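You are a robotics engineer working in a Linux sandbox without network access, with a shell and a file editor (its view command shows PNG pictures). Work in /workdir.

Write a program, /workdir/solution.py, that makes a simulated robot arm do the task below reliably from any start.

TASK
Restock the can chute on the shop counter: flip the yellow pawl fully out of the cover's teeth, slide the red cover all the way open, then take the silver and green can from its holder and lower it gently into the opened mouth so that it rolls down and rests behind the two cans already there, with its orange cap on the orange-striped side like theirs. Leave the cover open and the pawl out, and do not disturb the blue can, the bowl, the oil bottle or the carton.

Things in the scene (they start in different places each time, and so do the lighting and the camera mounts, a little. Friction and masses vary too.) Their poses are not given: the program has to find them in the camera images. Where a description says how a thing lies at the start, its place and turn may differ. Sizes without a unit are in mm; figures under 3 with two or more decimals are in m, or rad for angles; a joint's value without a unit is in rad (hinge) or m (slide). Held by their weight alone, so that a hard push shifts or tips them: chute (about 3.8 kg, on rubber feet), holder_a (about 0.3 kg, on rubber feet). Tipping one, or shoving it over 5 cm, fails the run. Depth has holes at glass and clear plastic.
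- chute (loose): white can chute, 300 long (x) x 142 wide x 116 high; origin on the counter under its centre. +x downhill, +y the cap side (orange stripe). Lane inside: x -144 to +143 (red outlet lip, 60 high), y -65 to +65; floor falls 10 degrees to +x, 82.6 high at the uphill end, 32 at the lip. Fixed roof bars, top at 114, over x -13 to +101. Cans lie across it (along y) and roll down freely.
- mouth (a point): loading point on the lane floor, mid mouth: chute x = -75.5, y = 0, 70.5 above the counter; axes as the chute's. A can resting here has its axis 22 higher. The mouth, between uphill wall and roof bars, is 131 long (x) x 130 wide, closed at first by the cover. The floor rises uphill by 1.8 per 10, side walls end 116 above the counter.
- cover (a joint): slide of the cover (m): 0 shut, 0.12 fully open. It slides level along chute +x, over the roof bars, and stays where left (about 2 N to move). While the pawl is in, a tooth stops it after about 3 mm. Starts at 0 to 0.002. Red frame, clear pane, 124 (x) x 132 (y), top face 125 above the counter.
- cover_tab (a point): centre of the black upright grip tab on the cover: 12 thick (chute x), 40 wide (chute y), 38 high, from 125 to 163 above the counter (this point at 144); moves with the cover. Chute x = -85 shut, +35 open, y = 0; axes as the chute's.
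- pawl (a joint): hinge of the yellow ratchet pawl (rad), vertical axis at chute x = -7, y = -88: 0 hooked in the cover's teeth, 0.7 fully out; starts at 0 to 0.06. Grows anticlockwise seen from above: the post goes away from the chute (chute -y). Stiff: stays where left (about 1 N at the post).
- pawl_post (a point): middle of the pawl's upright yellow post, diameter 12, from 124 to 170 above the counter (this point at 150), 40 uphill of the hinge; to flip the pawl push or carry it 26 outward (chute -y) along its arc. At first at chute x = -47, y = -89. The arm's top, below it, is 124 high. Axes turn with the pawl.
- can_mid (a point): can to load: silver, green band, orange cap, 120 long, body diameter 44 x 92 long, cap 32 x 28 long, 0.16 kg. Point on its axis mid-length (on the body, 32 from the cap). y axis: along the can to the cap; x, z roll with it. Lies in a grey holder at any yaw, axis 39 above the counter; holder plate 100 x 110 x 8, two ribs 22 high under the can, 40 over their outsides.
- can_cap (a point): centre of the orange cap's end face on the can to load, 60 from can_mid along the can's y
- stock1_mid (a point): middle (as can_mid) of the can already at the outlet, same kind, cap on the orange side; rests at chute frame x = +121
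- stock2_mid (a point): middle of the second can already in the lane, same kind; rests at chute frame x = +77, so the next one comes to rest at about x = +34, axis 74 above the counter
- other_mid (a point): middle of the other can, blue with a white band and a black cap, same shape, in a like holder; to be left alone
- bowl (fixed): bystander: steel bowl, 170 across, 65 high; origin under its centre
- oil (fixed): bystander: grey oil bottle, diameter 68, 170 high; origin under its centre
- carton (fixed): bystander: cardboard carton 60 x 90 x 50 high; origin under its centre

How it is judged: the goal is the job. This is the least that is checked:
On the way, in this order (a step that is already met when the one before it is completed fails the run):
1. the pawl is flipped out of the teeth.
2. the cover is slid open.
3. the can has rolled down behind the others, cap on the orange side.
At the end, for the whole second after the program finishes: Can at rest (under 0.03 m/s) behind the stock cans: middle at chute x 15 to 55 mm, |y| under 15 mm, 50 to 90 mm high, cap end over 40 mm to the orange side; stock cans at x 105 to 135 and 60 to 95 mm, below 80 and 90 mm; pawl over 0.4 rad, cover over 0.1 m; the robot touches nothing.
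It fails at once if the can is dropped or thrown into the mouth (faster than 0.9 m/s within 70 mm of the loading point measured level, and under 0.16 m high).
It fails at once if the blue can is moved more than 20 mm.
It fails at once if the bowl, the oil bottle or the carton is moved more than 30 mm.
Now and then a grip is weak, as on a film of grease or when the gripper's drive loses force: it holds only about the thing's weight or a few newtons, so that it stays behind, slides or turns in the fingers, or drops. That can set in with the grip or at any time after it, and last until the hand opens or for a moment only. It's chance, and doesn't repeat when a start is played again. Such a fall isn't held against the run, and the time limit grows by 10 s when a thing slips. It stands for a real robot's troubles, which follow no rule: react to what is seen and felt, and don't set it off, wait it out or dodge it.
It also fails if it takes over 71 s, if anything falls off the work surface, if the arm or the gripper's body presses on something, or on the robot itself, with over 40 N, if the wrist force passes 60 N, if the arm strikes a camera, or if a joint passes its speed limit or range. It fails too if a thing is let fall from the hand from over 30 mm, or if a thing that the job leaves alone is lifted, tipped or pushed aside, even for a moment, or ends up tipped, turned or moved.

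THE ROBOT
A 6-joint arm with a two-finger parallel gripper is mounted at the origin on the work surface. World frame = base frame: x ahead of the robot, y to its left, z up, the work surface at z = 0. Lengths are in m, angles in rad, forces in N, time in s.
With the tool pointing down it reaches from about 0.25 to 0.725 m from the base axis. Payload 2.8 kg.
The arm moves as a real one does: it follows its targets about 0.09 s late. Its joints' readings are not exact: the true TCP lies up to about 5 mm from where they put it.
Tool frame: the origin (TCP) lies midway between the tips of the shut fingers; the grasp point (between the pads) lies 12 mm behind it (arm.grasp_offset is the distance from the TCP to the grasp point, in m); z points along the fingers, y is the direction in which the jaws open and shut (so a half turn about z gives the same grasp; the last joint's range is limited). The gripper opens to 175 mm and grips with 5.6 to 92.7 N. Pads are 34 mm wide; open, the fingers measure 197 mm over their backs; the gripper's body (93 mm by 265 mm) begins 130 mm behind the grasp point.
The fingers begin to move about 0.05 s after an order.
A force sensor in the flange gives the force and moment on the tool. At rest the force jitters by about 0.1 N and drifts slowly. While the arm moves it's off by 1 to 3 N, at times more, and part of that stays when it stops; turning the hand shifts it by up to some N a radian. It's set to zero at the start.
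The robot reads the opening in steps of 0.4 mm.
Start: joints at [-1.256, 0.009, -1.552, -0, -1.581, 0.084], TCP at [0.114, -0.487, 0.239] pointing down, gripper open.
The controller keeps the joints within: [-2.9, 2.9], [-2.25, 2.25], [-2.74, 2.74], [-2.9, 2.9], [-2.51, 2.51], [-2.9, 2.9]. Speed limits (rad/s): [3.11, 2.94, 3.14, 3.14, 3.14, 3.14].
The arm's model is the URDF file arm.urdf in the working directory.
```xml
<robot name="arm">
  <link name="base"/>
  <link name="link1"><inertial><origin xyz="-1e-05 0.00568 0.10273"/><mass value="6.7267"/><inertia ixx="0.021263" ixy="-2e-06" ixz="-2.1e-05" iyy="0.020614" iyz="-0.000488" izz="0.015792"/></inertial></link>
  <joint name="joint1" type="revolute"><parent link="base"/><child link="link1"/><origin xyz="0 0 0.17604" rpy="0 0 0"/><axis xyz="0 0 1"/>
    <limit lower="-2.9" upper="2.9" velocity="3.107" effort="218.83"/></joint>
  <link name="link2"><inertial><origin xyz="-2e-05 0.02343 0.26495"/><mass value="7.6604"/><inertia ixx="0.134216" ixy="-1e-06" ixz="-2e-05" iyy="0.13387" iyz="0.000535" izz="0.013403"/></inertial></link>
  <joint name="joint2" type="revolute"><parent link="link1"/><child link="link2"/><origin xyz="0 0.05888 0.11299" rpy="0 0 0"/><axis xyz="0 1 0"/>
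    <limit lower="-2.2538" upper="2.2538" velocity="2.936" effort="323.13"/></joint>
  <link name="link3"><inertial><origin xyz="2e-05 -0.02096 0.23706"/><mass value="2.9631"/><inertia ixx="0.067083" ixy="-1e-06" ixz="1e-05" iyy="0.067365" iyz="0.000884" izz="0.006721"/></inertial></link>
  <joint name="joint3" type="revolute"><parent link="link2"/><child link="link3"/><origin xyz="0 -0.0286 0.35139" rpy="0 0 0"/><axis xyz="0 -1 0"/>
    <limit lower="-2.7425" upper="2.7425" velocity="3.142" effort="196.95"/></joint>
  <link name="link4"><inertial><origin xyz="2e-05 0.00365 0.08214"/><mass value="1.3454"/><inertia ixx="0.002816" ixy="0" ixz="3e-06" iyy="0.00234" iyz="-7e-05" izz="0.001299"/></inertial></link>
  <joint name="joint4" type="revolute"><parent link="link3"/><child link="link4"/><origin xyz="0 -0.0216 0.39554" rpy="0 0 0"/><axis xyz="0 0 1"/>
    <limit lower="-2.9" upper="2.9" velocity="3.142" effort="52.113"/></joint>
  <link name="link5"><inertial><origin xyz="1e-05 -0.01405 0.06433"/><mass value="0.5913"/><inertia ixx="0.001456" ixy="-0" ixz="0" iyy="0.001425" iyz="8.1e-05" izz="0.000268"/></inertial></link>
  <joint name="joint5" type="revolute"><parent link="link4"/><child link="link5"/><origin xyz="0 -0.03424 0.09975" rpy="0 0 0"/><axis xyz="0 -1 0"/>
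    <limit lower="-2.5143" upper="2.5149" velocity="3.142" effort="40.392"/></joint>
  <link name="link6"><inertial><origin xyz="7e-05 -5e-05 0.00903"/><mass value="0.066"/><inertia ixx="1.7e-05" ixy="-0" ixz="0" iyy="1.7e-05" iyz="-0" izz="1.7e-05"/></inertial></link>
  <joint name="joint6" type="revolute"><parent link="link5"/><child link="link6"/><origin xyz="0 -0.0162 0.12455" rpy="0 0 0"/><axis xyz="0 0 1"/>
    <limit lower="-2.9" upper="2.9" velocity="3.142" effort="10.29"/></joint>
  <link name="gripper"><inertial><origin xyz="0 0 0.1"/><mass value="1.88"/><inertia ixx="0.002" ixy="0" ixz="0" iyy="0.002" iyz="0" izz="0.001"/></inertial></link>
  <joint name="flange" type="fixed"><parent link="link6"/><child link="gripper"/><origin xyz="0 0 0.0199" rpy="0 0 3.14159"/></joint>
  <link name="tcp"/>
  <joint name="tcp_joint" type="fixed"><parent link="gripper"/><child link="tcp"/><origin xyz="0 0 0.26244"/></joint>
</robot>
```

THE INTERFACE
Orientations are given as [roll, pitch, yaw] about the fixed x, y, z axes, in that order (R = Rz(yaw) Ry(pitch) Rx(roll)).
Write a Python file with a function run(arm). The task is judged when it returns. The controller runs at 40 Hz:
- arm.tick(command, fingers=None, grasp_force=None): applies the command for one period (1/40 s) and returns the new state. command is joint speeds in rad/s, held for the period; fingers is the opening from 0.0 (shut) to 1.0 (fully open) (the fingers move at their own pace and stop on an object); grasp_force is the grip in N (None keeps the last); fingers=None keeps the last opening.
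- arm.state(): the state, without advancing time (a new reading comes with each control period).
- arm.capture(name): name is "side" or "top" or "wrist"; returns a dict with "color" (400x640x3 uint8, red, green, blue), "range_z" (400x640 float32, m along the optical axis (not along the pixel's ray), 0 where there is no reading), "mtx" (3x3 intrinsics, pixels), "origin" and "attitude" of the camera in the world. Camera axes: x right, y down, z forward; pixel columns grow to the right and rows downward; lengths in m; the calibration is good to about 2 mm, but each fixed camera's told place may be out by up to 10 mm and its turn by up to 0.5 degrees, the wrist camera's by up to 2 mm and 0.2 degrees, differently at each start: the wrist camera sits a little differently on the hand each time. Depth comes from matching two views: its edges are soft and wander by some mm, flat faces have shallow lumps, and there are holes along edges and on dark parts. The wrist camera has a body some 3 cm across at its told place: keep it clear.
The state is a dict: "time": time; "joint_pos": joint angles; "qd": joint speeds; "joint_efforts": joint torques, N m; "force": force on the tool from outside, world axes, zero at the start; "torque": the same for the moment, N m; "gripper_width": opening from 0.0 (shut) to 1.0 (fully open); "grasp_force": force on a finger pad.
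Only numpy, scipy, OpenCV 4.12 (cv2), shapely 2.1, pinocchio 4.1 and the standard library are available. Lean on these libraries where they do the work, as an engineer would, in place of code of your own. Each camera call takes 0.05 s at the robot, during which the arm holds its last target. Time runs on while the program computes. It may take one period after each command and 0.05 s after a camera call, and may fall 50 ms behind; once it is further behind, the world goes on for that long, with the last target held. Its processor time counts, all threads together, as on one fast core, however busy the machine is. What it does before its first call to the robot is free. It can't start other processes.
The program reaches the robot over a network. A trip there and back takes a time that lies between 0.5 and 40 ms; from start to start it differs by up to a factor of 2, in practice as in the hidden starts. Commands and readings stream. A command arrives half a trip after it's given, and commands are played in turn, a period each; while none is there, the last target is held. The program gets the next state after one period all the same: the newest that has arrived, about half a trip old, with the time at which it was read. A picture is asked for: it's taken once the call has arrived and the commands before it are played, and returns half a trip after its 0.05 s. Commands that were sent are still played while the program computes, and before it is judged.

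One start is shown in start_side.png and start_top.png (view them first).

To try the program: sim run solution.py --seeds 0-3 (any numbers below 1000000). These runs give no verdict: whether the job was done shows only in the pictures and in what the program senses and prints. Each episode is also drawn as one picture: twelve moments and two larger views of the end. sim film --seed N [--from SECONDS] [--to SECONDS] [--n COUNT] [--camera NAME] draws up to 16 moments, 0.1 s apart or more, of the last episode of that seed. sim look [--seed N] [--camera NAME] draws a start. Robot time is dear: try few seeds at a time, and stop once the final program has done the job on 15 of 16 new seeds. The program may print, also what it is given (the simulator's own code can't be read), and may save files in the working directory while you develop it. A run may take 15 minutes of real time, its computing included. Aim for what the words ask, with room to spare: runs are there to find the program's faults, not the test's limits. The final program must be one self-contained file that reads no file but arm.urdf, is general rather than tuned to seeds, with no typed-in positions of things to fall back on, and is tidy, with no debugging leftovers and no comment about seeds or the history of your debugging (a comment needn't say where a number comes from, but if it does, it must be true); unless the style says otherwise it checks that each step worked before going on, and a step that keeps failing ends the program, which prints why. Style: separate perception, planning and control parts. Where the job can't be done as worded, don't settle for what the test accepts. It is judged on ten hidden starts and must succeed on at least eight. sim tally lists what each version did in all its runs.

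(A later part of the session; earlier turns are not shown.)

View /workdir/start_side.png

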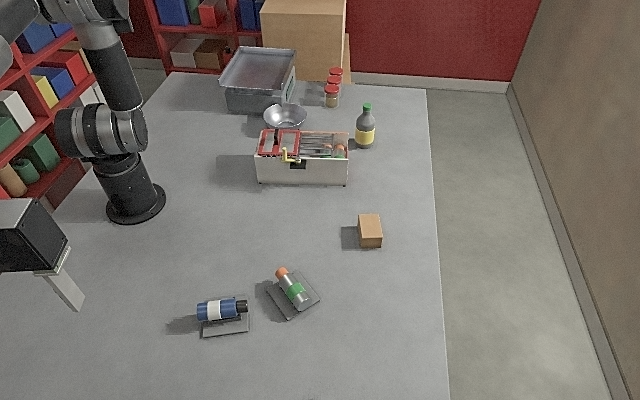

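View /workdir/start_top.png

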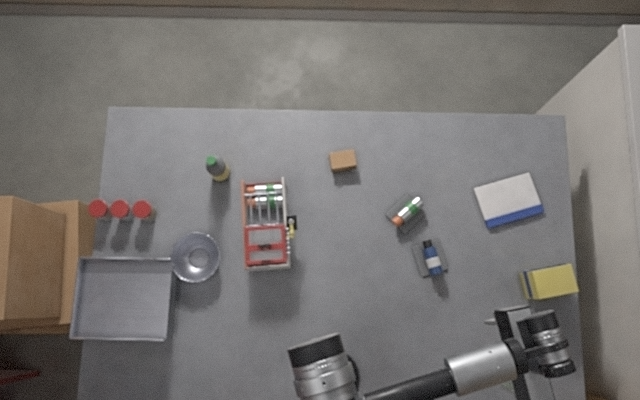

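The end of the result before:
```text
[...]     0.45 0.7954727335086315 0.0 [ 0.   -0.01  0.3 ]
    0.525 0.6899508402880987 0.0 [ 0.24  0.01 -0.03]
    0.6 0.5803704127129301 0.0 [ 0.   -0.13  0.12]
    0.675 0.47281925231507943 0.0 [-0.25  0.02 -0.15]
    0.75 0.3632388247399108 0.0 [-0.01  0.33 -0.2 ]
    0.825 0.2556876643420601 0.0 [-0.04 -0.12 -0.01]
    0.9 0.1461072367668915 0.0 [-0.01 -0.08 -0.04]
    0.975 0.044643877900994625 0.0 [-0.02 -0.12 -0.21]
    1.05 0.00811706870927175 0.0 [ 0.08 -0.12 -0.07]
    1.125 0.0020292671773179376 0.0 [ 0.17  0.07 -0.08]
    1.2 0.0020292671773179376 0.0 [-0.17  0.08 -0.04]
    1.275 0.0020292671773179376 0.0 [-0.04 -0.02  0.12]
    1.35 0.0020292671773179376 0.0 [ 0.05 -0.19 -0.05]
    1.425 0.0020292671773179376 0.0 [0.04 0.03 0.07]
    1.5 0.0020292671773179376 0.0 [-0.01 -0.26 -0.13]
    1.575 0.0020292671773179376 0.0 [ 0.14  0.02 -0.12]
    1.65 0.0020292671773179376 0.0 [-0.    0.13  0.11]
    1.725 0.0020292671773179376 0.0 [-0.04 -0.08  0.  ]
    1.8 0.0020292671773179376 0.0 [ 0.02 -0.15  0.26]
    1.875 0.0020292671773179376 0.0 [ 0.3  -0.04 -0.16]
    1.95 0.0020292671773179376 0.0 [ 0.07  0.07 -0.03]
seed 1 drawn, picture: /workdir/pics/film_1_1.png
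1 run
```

```bash
cd /workdir; cat > v.py <<'E'
import pickle,cv2,numpy as np
from scipy.spatial.transform import Rotation as Ro
def cloud(c):
    K=c['mtx'];d=c['range_z'];v,u=np.mgrid[:400,:640]
    P=np.stack([(u-K[0,2])/K[0,0]*d,(v-K[1,2])/K[1,1]*d,d],-1)
    W=P@Ro.from_euler('xyz',c['attitude']).as_matrix().T+c['origin']; W[d<=0]=np.nan
    return W
def hmap(c,lo=-0.02,hi=0.2):
    z=cloud(c)[...,2]
    im=cv2.applyColorMap(np.clip((np.nan_to_num(z)-lo)/(hi-lo)*255,0,255).astype(np.uint8),cv2.COLORMAP_TURBO); im[np.isnan(z)]=0
    return im
def pair(c): return np.hstack([c['color'][...,::-1],hmap(c)])
E
python3 -c "
from v import *
d=pickle.load(open('data/p0.pkl','rb'));w=pickle.load(open('data/p0shut.pkl','rb'))
cv2.imwrite('m.png',np.vstack([pair(d['top']),pair(d['side']),pair(d['wrist']),pair(w)]))
for n,sl in (('top',np.s_[250:330,340:420]),('side',np.s_[220:260,200:320]),('wrist',np.s_[60:200,250:450])):
  z=cloud(d[n])[sl][...,2];print(n,np.nanmean(z),np.nanstd(z))
"
```

View /workdir/m.png

```text
top -0.0089159682824825 0.005095973501730821
side -0.007011445263685414 0.002237552299400195
wrist -0.00019804604631550463 0.0010043137317926126
```

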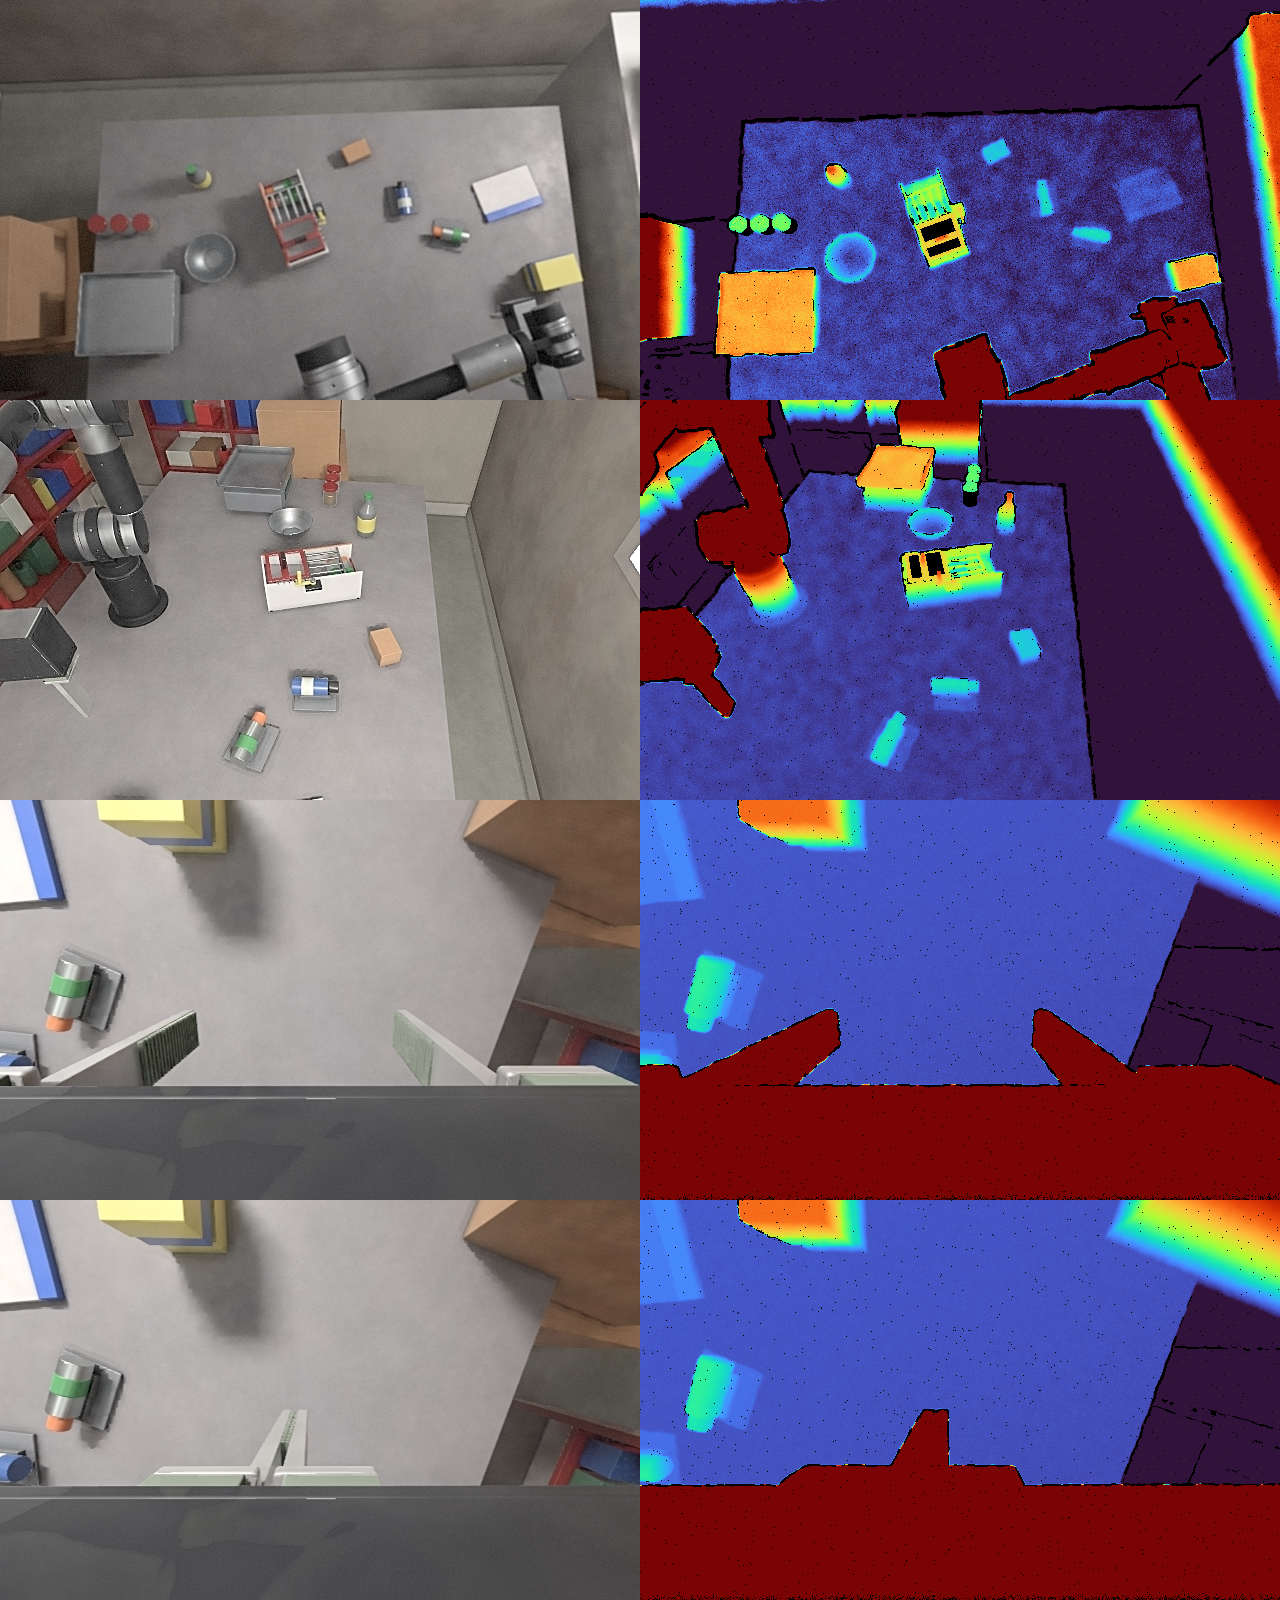

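```bash
cd /workdir; cat > probe1.py <<'E'
import numpy as np, pickle, pinocchio as pin, cv2, os
from scipy.spatial.transform import Rotation as Ro
from scipy import ndimage as ni
m=pin.buildModelFromUrdf('arm.urdf'); dd=m.createData(); F=m.getFrameId('tcp')
def fk(q):
    pin.framesForwardKinematics(m,dd,np.array(q)); return dd.oMf[F].copy()
def ik(T,q):
    q=q.copy()
    for i in range(100):
        e=pin.log6(fk(q).inverse()*T).vector
        if np.linalg.norm(e)<1e-6: break
        J=pin.computeFrameJacobian(m,dd,q,F)
        d=np.linalg.solve(J.T@J+1e-6*np.eye(6),J.T@e); q+=d*min(1,0.3/np.abs(d).max())
    return q
def pose(p,yaw): return pin.SE3(Ro.from_euler('xyz',[np.pi,0,yaw]).as_matrix(),np.array(p,float))
def cloud(c):
    K=c['mtx'];d=c['range_z'];v,u=np.mgrid[:400,:640]
    P=np.stack([(u-K[0,2])/K[0,0]*d,(v-K[1,2])/K[1,1]*d,d],-1)
    W=P@Ro.from_euler('xyz',c['attitude']).as_matrix().T+c['origin']; W[d<=0]=np.nan
    return W
def run(arm):
    out={'top':arm.capture('top'),'side':arm.capture('side')}
    W=cloud(out['top']); h=cv2.cvtColor(out['top']['color'],cv2.COLOR_RGB2HSV).astype(int)
    ok=(np.hypot(W[...,0],W[...,1])<0.75)&(W[...,0]>.2)
    def big(mk):
        l,n=ni.label(mk); return l==1+np.argmax(np.bincount(l.ravel())[1:])
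    red=big(ok&((h[...,0]<7)|(h[...,0]>170))&(h[...,1]>90)&(W[...,2]>.09)); cov=W[red].mean(0)
    l,n=ni.label(ok&(W[...,2]>.06)&(W[...,2]<.18)); ch=W[l==np.bincount(l[red]).argmax()].mean(0)
    yaw=np.arctan2(*(ch-cov)[1::-1])
    g=big(ok&(abs(h[...,0]-65)<20)&(h[...,1]>70)&(W[...,2]<.08)&(np.linalg.norm(W[...,:2]-ch[:2],axis=-1)>.18)); can=W[g].mean(0)
    print(cov,yaw,can)
    q=np.array(arm.state()['joint_pos']); log=[]
    def go(T,name,f):
        nonlocal q
        q1=ik(T,q); n=int(40*max(.8,1.875*np.abs(q1-q).max()/1.8)); q0=q.copy()
        for i in range(1,n+1):
            t=i/n; qn=q0+(q1-q0)*(10*t**3-15*t**4+6*t**5); s=arm.tick((qn-q)*40,f); q=qn; log.append((q,s))
        for i in range(20):
            s=arm.tick(np.zeros(6)); log.append((q,s))
            if i in(3,7,11,19): print(i,np.round((fk(s['joint_pos']).translation-T.translation)*1e3,2),end=' ')
        c=arm.capture('wrist'); c['q']=s['joint_pos']; out[name]=c
        C=fk(s['joint_pos']).inverse()*pin.SE3(pin.rpy.rpyToMatrix(np.array(c['attitude'])),np.array(c['origin']))
        print(name,C.translation,pin.rpy.matrixToRpy(C.rotation),np.round(s['force'],2))
    go(pose([.2,-.45,.3],-1.2),'up',0.0)
    go(pose([*can[:2],.2],-1),'can0',0.5)
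    go(pose([*can[:2],.09],-1),'can1',0.5)
    go(pose([*can[:2],.25],0),'can2',0.5)
    go(pose([*cov[:2],.22],yaw),'ch0',1.0)
    go(pose([*cov[:2],.2],yaw-np.pi/2),'ch1',1.0)
    go(pose([*cov[:2],.2],yaw+np.pi/2),'ch2',1.0)
    out['log']=log
    pickle.dump(out,open('data/p1_%d.pkl'%int(cov[1]*1e3),'wb'))
E
sim run probe1.py --seeds 1-2; ls data
```

```text
seed 1: ran (15.2 s)
  peaks (forces smoothed over 0.04 s; joint_speed as a share of its limit): {'wrist_N': 5.1, 'joint_speed': 0.57}
  printed:
    [0.42133672 0.1748818  0.11326633] -0.27960361856960153 [ 0.45438536 -0.39955987  0.0481926 ]
    3 [ 0.75 -0.19  0.61] 7 [ 0.66 -0.02  0.61] 11 [0.64 0.03 0.61] 19 [0.61 0.07 0.61] up [ 0.07424713  0.01753037 -0.24181631] [-2.07591210e-01  8.32651395e-04  1.56952828e+00] [ 1.01  0.74 -0.06]
    3 [-0.8   0.95 -0.43] 7 [-0.47  0.37 -0.02] 11 [-0.53 -0.31  0.54] 19 [-0.41 -0.73  0.79] can0 [ 0.0742547   0.01752957 -0.24182006] [-2.07548521e-01  8.19003751e-04  1.56953292e+00] [ 1.47  2.26 -0.14]
    3 [ 0.22 -1.21  1.9 ] 7 [ 0.41 -1.35  1.9 ] 11 [ 0.4  -1.34  1.83] 19 [ 0.37 -1.07  1.23] can1 [ 0.0742499   0.01752819 -0.24177171] [-2.07650540e-01  8.43896462e-04  1.56953109e+00] [ 1.36  2.3  -0.3 ]
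    3 [ 0.23 -0.93 -2.82] 7 [-0.23 -0.57 -2.24] 11 [-0.23 -0.57 -1.18] 19 [ 0.14 -0.35  0.18] can2 [ 0.07425468  0.01750505 -0.24186684] [-2.07549249e-01  8.59763104e-04  1.56948838e+00] [ 1.94  8.93 -0.18]
    3 [-0.49  1.43  2.17] 7 [-0.19  1.46  1.96] 11 [0.02 1.08 1.71] 19 [0.17 0.61 1.36] ch0 [ 0.07425609  0.01754319 -0.2418006 ] [-2.07585389e-01  8.31206719e-04  1.56956270e+00] [3.14 6.98 0.28]
    3 [0.27 0.29 0.61] 7 [0.35 0.17 0.62] 11 [0.36 0.15 0.61] 19 [0.37 0.14 0.6 ] ch1 [ 0.07424775  0.01753008 -0.24181726] [-2.07584067e-01  8.30682580e-04  1.56952754e+00] [-3.22 -1.05  0.49]
    3 [0.37 0.13 0.6 ] 7 [0.37 0.13 0.6 ] 11 [0.37 0.13 0.6 ] 19 [0.37 0.13 0.6 ] ch2 [ 0.07424812  0.01752934 -0.24181772] [-2.07584240e-01  8.31853448e-04  1.56952652e+00] [-5.27 13.38  0.31]
seed 2: ran (15.41 s)
  peaks (forces smoothed over 0.04 s; joint_speed as a share of its limit): {'wrist_N': 6.96, 'joint_speed': 0.57}
  printed:
    [0.41407005 0.23774391 0.12587392] -0.3637572293578334 [ 0.54431791 -0.39382749  0.06552466]
    3 [ 0.77 -0.23  0.62] 7 [ 0.67 -0.03  0.62] 11 [0.64 0.02 0.62] 19 [0.61 0.07 0.62] up [ 0.07424445  0.01752832 -0.24181786] [-2.07592488e-01  8.34855763e-04  1.56952895e+00] [ 0.   -0.02  0.31]
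    3 [-0.69  2.14 -2.51] 7 [-0.44  1.19 -1.08] 11 [-0.5  -0.18  0.67] 19 [-0.34 -1.01  1.37] can0 [ 0.07426021  0.0175263  -0.24182114] [-2.07506387e-01  7.96454031e-04  1.56953348e+00] [ 0.37  0.46 -0.06]
    3 [ 0.14 -0.86  1.97] 7 [ 0.36 -1.    1.85] 11 [ 0.31 -0.97  1.6 ] 19 [ 0.17 -0.88  1.  ] can1 [ 0.07424723  0.01752712 -0.24177564] [-2.07638733e-01  8.56944651e-04  1.56952669e+00] [0.23 0.78 0.69]
    3 [ 0.66 -1.19 -2.78] 7 [ 0.05 -0.81 -2.17] 11 [-0.15 -0.68 -1.24] 19 [ 0.11 -0.44  0.21] can2 [ 0.07426138  0.01747207 -0.24189733] [-2.07528809e-01  8.67613482e-04  1.56944370e+00] [-0.48  2.81  0.05]
    3 [-0.57  1.21  2.17] 7 [-0.29  1.39  2.04] 11 [-0.12  1.22  1.82] 19 [0.08 0.71 1.45] ch0 [ 0.0742779   0.01754331 -0.2417574 ] [-2.07631293e-01  8.98513584e-04  1.56960344e+00] [-0.    2.13  0.18]
    3 [0.22 0.34 0.61] 7 [0.32 0.23 0.62] 11 [0.33 0.21 0.63] 19 [0.34 0.2  0.63] ch1 [ 0.07424541  0.01752696 -0.24181912] [-2.07585939e-01  8.26770658e-04  1.56952784e+00] [-1.11 -1.23  0.3 ]
    3 [0.35 0.19 0.63] 7 [0.35 0.19 0.63] 11 [0.35 0.19 0.63] 19 [0.35 0.19 0.63] ch2 [ 0.07424632  0.01752749 -0.24182089] [-2.07581304e-01  8.35914825e-04  1.56952581e+00] [-3.69  3.48  0.22]
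seed 1 drawn, picture: /workdir/pics/film_3_1.png
seed 2 drawn, picture: /workdir/pics/film_3_2.png
2 run
p0.pkl
p0shut.pkl
p1_174.pkl
p1_237.pkl
```

```bash
cd /workdir; python3 -c "
from v import *
d=pickle.load(open('data/p1_174.pkl','rb'))
cv2.imwrite('m.png',np.vstack([pair(d[k]) for k in ('can0','can1','ch0','ch1','ch2')]))
e=pickle.load(open('data/p1_237.pkl','rb'))
cv2.imwrite('m2.png',np.vstack([cv2.resize(x['color'][:290,80:560,::-1],None,fx=3,fy=3,interpolation=cv2.INTER_CUBIC) for x in (e['ch0'],e['ch1'])]))
np.set_printoptions(suppress=True,precision=2,linewidth=200)
for q,s in d['log'][::6]: print(round(s['time'],2),q,(s['joint_pos']-q)*1e3,s['force'])
"
```

View /workdir/m.png

View /workdir/m2.png

```text
0.16 [-1.26  0.01 -1.55  0.   -1.58  0.08] [-0.05  0.   -0.03  0.    0.04 -0.01] [ 0.03  0.18 -0.07]
0.31 [-1.24  0.01 -1.54  0.   -1.59  0.09] [-13.35   0.7   -8.45  -0.01   9.11  -3.57] [-1.01  0.35 -0.63]
0.46 [-1.19  0.01 -1.51  0.   -1.62  0.1 ] [-39.15   2.24 -23.66   0.    24.42  -9.24] [-2.3  -0.49 -1.35]
0.61 [-1.13  0.   -1.47  0.   -1.66  0.12] [-46.78   2.14 -27.7    0.07  30.5  -11.74] [-0.16  0.98 -1.11]
0.76 [-1.08  0.   -1.45  0.   -1.7   0.13] [-30.54   0.97 -18.23   0.13  21.73  -8.47] [ 1.51  1.73 -1.27]
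0.91 [-1.07 -0.   -1.44  0.   -1.71  0.13] [-4.84 -0.57 -3.01  0.14  5.85 -2.35] [1.98 2.36 0.38]
1.06 [-1.07 -0.   -1.44 -0.   -1.71  0.13] [ 1.07 -0.76  0.51  0.11  0.57 -0.21] [0.46 0.43 0.18]
1.21 [-1.07 -0.   -1.44 -0.   -1.71  0.13] [ 1.07 -0.75  0.5   0.11  0.21 -0.04] [ 0.77  0.63 -0.27]
1.36 [-1.07 -0.   -1.44 -0.   -1.71  0.13] [ 1.07 -0.75  0.5   0.11  0.1  -0.02] [ 0.62  0.63 -0.09]
1.57 [-1.06  0.   -1.44 -0.   -1.7   0.13] [-2.16 -2.99 -0.55  0.11 -1.15 -1.54] [ 0.65  0.7  -0.08]
1.73 [-1.01  0.04 -1.42 -0.   -1.68  0.16] [-49.1  -38.68 -15.15  -0.34 -22.41 -21.81] [-4.84  1.49  1.49]
1.88 [-0.88  0.14 -1.37 -0.   -1.63  0.23] [-99.65 -76.82 -31.29  -0.83 -41.03 -45.7 ] [-2.82  1.46  4.44]
2.02 [-0.75  0.24 -1.32 -0.   -1.58  0.3 ] [-101.23  -76.5   -32.35   -0.75  -41.55  -48.36] [ 0.63 -0.49 -0.4 ]
2.17 [-0.66  0.3  -1.29 -0.   -1.54  0.34] [-52.15 -38.2  -17.05  -0.64 -23.8  -27.12] [ 8.22  4.92 -2.02]
2.33 [-0.65  0.31 -1.29 -0.   -1.54  0.35] [-2.85 -1.14 -1.34 -0.63 -5.76 -4.06] [ 5.33  3.8  -1.53]
2.48 [-0.65  0.31 -1.29 -0.   -1.54  0.35] [ 0.74  0.91  0.7  -0.73 -2.37 -0.15] [ 1.84  1.99 -0.49]
2.62 [-0.65  0.31 -1.29 -0.   -1.54  0.35] [-0.6  -0.4   0.71 -0.73 -1.18  0.03] [ 1.43  2.4  -0.09]
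2.77 [-0.65  0.31 -1.29 -0.   -1.54  0.35] [-0.87 -0.66  0.71 -0.73 -0.58  0.03] [ 1.37  2.2  -0.15]
2.99 [-0.65  0.32 -1.29 -0.   -1.53  0.35] [-0.89 -1.99  5.76 -0.73 -6.24  0.03] [ 0.98  2.28 -0.28]
3.14 [-0.65  0.32 -1.33 -0.   -1.49  0.35] [ -0.88 -10.64  30.81  -0.75 -31.3    0.03] [1.68 2.1  3.15]
3.29 [-0.65  0.34 -1.38 -0.   -1.42  0.35] [ -0.89 -15.75  43.44  -0.74 -49.53   0.03] [2.63 3.07 0.27]
3.44 [-0.65  0.35 -1.44 -0.   -1.35  0.35] [ -0.89 -12.85  36.09  -0.72 -42.69   0.03] [2.39 1.15 1.39]
3.59 [-0.65  0.36 -1.46 -0.   -1.33  0.35] [ -0.89  -6.16  13.73  -0.72 -16.9    0.03] [ 1.57  2.11 -2.99]
3.74 [-0.65  0.36 -1.46 -0.   -1.32  0.35] [-0.89 -1.92  1.58 -0.73 -1.14  0.03] [ 1.95  2.36 -0.66]
3.89 [-0.65  0.36 -1.46 -0.   -1.32  0.35] [-0.89 -1.83  1.57 -0.73 -0.03  0.03] [ 1.82  2.2  -0.05]
4.04 [-0.65  0.36 -1.46 -0.   -1.32  0.35] [-0.89 -1.33  1.57 -0.4  -0.02  0.03] [1.43 2.61 0.02]
4.27 [-0.65  0.36 -1.46 -0.   -1.32  0.35] [-0.89 -0.57  1.45 -0.2   0.03  0.17] [1.69 2.14 0.02]
4.42 [-0.65  0.36 -1.45 -0.   -1.34  0.31] [-0.89  1.08 -9.17 -0.15 11.95 32.67] [1.78 1.99 0.23]
4.57 [-0.65  0.35 -1.41 -0.   -1.38  0.16] [ -0.89   7.33 -34.98  -0.14  39.19 108.82] [ 2.85  2.54 -1.38]
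4.72 [-0.65  0.34 -1.34 -0.   -1.46 -0.08] [ -0.89  12.72 -52.42  -0.14  59.51 172.4 ] [ 3.57  2.47 -1.48]
4.87 [-0.65  0.33 -1.27 -0.   -1.54 -0.35] [ -0.89  12.55 -53.88  -0.14  62.97 183.84] [ 3.74  6.01 -0.39]
5.02 [-0.65  0.32 -1.21 -0.   -1.61 -0.56] [ -0.89   9.62 -38.94  -0.15  47.56 136.68] [2.34 5.78 2.48]
5.17 [-0.65  0.32 -1.19 -0.   -1.64 -0.64] [ -0.89   5.61 -16.    -0.16  22.18  57.96] [2.12 7.98 1.8 ]
5.32 [-0.65  0.32 -1.19 -0.   -1.64 -0.65] [-0.89  3.42 -2.41 -0.15  5.78  6.86] [2.12 8.68 0.93]
5.47 [-0.65  0.32 -1.19 -0.   -1.64 -0.65] [-0.89  2.38 -1.64 -0.14  2.23  0.63] [ 2.17  8.78 -0.18]
5.62 [-0.65  0.32 -1.19 -0.   -1.64 -0.65] [-0.72  0.81 -0.41 -0.15  1.1   0.18] [ 2.08  9.02 -0.2 ]
5.77 [-0.65  0.32 -1.19 -0.   -1.64 -0.65] [-0.22 -0.04  0.3  -0.14  0.54  0.08] [ 1.94  8.93 -0.18]
5.98 [-0.64  0.31 -1.19 -0.   -1.64 -0.64] [ -9.6    3.37   5.26  -0.16  -0.57 -12.54] [ 0.88  7.69 -0.42]
6.13 [-0.58  0.29 -1.22 -0.   -1.63 -0.57] [-47.95  17.99  25.61  -0.21  -5.25 -55.04] [ 1.78  6.46 -0.03]
6.28 [-0.46  0.24 -1.27 -0.   -1.62 -0.41] [ -95.86   36.33   46.58   -0.22  -11.82 -111.26] [1.95 4.86 0.1 ]
6.43 [-0.28  0.17 -1.36 -0.   -1.61 -0.19] [-134.3    51.14   64.36   -0.19  -14.47 -159.05] [4.72 6.9  1.23]
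6.58 [-0.07  0.09 -1.46 -0.   -1.59  0.08] [-152.01   57.93   73.19   -0.15  -15.81 -184.11] [3.26 7.25 1.75]
6.73 [ 0.14  0.01 -1.55 -0.   -1.58  0.34] [-144.87   55.06   70.75    0.42  -15.56 -179.82] [3.87 5.48 2.56]
6.88 [ 0.32 -0.05 -1.63  0.   -1.56  0.56] [-114.84   43.24   57.61    0.86  -13.8  -147.24] [ 4.49  9.95 -0.78]
7.03 [ 0.43 -0.1  -1.68  0.   -1.55  0.7 ] [-69.87  25.7   37.35   1.06 -10.85 -95.14] [ 2.47 10.04 -0.04]
7.18 [ 0.48 -0.11 -1.71  0.   -1.55  0.76] [-24.05   8.02  16.46   1.06  -7.57 -39.99] [ 0.37  9.58 -1.27]
7.33 [ 0.49 -0.12 -1.71  0.   -1.55  0.76] [ 1.69 -1.69  4.12  1.03 -4.41 -5.68] [1.78 7.85 0.39]
7.48 [ 0.49 -0.12 -1.71  0.   -1.55  0.76] [ 2.3  -1.84  2.47  1.   -1.92 -0.47] [2.8  6.81 0.34]
7.63 [ 0.49 -0.12 -1.71  0.   -1.55  0.76] [ 0.97 -1.84  1.74  1.   -0.95 -0.11] [2.83 6.97 0.15]
7.78 [ 0.49 -0.12 -1.71  0.   -1.55  0.76] [ 0.18 -1.84  1.2   0.99 -0.47 -0.05] [2.91 6.52 0.29]
8.0 [ 0.49 -0.12 -1.71  0.   -1.55  0.77] [-0.03 -1.21  1.08  1.   -0.32 -5.9 ] [3.02 6.96 0.74]
8.15 [ 0.49 -0.12 -1.71  0.   -1.55  0.82] [ -0.03  -0.73   1.86   0.68  -1.11 -39.01] [3.27 6.54 0.65]
8.3 [ 0.49 -0.12 -1.71  0.   -1.54  0.95] [ -0.03  -0.7    3.12   0.45  -2.41 -89.15] [2.29 6.93 1.13]
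8.45 [ 0.49 -0.12 -1.72  0.   -1.54  1.14] [  -0.03   -0.79    4.34    0.44   -3.69 -138.48] [ 3.83  5.41 -0.08]
8.6 [ 0.49 -0.12 -1.73  0.   -1.53  1.39] [  -0.03   -0.84    5.17    0.45   -4.6  -173.68] [ 1.8   5.27 -0.5 ]
8.75 [ 0.49 -0.12 -1.73  0.   -1.53  1.66] [  -0.03   -0.85    5.43    0.45   -4.93 -186.72] [2.43 1.97 0.43]
8.9 [ 0.49 -0.11 -1.74  0.   -1.52  1.92] [  -0.03   -0.82    5.07    0.45   -4.61 -174.84] [-0.27 -0.21 -1.02]
9.05 [ 0.49 -0.11 -1.74  0.   -1.51  2.13] [  -0.03   -0.75    4.17    0.45   -3.7  -140.52] [ 0.24 -0.48 -0.21]
9.2 [ 0.49 -0.11 -1.75  0.   -1.51  2.26] [ -0.03  -0.66   2.92   0.45  -2.42 -91.52] [-1.48 -0.54  1.11]
9.35 [ 0.49 -0.11 -1.75  0.   -1.51  2.32] [ -0.03  -0.57   1.68   0.45  -1.1  -40.83] [-3.25 -1.63  0.46]
9.5 [ 0.49 -0.11 -1.75  0.   -1.51  2.34] [-0.03 -0.52  0.88  0.45 -0.22 -6.75] [-3.11 -1.19  0.11]
9.65 [ 0.49 -0.11 -1.75  0.   -1.51  2.34] [-0.03 -0.48  0.82  0.05 -0.04 -0.24] [-3.06 -1.3   0.52]
9.8 [ 0.49 -0.11 -1.75  0.   -1.51  2.34] [-0.03 -0.45  0.82 -0.04 -0.02  0.06] [-3.38 -1.16  0.72]
9.95 [ 0.49 -0.11 -1.75  0.   -1.51  2.34] [-0.03 -0.43  0.82 -0.07 -0.01  0.06] [-3.41 -1.08  0.56]
10.18 [ 0.49 -0.11 -1.75  0.   -1.51  2.33] [-0.03 -0.43  0.82 -0.1  -0.01  0.93] [-3.3  -1.06  0.67]
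10.32 [ 0.49 -0.11 -1.75  0.   -1.51  2.32] [-0.03 -0.42  0.82 -0.1  -0.01 10.3 ] [-3.05 -1.3   0.84]
10.47 [ 0.49 -0.11 -1.75  0.   -1.51  2.29] [-0.03 -0.42  0.82 -0.1  -0.01 26.45] [-2.7  -1.16  0.44]
10.62 [ 0.49 -0.11 -1.75  0.   -1.51  2.22] [-0.03 -0.43  0.82 -0.1  -0.01 48.73] [-1.95 -1.41 -0.49]
10.78 [ 0.49 -0.11 -1.75  0.   -1.51  2.11] [-0.03 -0.42  0.82 -0.1  -0.01 74.5 ] [-2.84 -0.33  0.38]
10.93 [ 0.49 -0.11 -1.75  0.   -1.51  1.97] [ -0.03  -0.42   0.82  -0.1   -0.01 101.07] [-1.11 -0.74  0.49]
11.07 [ 0.49 -0.11 -1.75  0.   -1.51  1.79] [ -0.03  -0.42   0.82  -0.1   -0.01 126.43] [-1.58 -0.09  1.63]
11.22 [ 0.49 -0.11 -1.75  0.   -1.51  1.58] [ -0.03  -0.42   0.82  -0.1   -0.01 148.91] [0.45 1.41 0.57]
11.38 [ 0.49 -0.11 -1.75  0.   -1.51  1.34] [ -0.03  -0.43   0.82  -0.1   -0.01 167.15] [2.26 2.34 1.05]
11.53 [ 0.49 -0.11 -1.75 -0.   -1.51  1.08] [ -0.03  -0.42   0.82  -0.1   -0.01 180.12] [ 2.6   2.24 -0.41]
11.68 [ 0.49 -0.11 -1.75 -0.   -1.51  0.81] [ -0.03  -0.42   0.82  -0.1   -0.01 187.14] [ 2.32  4.28 -0.31]
11.82 [ 0.49 -0.11 -1.75 -0.   -1.51  0.54] [ -0.03  -0.42   0.82  -0.1   -0.01 187.84] [3.27 7.8  0.75]
11.97 [ 0.49 -0.11 -1.75 -0.   -1.51  0.28] [ -0.03  -0.42   0.82  -0.1   -0.01 182.18] [2.66 6.98 0.98]
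12.12 [ 0.49 -0.11 -1.75 -0.   -1.51  0.03] [ -0.03  -0.43   0.82  -0.1   -0.01 170.46] [ 2.23 10.84 -0.56]
12.28 [ 0.49 -0.11 -1.75 -0.   -1.51 -0.19] [ -0.03  -0.42   0.82  -0.1   -0.01 153.3 ] [ 0.1  12.46 -0.08]
12.43 [ 0.49 -0.11 -1.75 -0.   -1.51 -0.39] [ -0.03  -0.42   0.82  -0.1   -0.01 131.64] [-1.55 12.07  1.28]
12.57 [ 0.49 -0.11 -1.75 -0.   -1.51 -0.54] [ -0.03  -0.42   0.82  -0.1   -0.01 106.77] [-2.31 13.34  1.15]
12.72 [ 0.49 -0.11 -1.75 -0.   -1.51 -0.66] [-0.03 -0.42  0.82 -0.1  -0.01 80.29] [-4.15 12.31  0.98]
12.88 [ 0.49 -0.11 -1.75 -0.   -1.51 -0.74] [-0.03 -0.43  0.82 -0.1  -0.01 54.15] [-3.96 13.25  0.11]
13.03 [ 0.49 -0.11 -1.75 -0.   -1.51 -0.78] [-0.03 -0.42  0.82 -0.1  -0.01 30.6 ] [-5.4  13.21  0.81]
13.18 [ 0.49 -0.11 -1.75 -0.   -1.51 -0.8 ] [-0.03 -0.43  0.82 -0.1  -0.01 12.07] [-5.26 13.46  0.53]
13.32 [ 0.49 -0.11 -1.75 -0.   -1.51 -0.81] [-0.03 -0.43  0.82 -0.1  -0.01  1.82] [-4.98 13.42  0.29]
13.47 [ 0.49 -0.11 -1.75 -0.   -1.51 -0.81] [-0.03 -0.43  0.82 -0.1  -0.01  0.04] [-5.37 13.19  0.57]
13.62 [ 0.49 -0.11 -1.75 -0.   -1.51 -0.81] [-0.03 -0.43  0.82 -0.1  -0.01 -0.03] [-4.79 13.35  0.62]
13.78 [ 0.49 -0.11 -1.75 -0.   -1.51 -0.81] [-0.03 -0.43  0.82 -0.1  -0.01 -0.03] [-5.13 13.46  0.39]
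```

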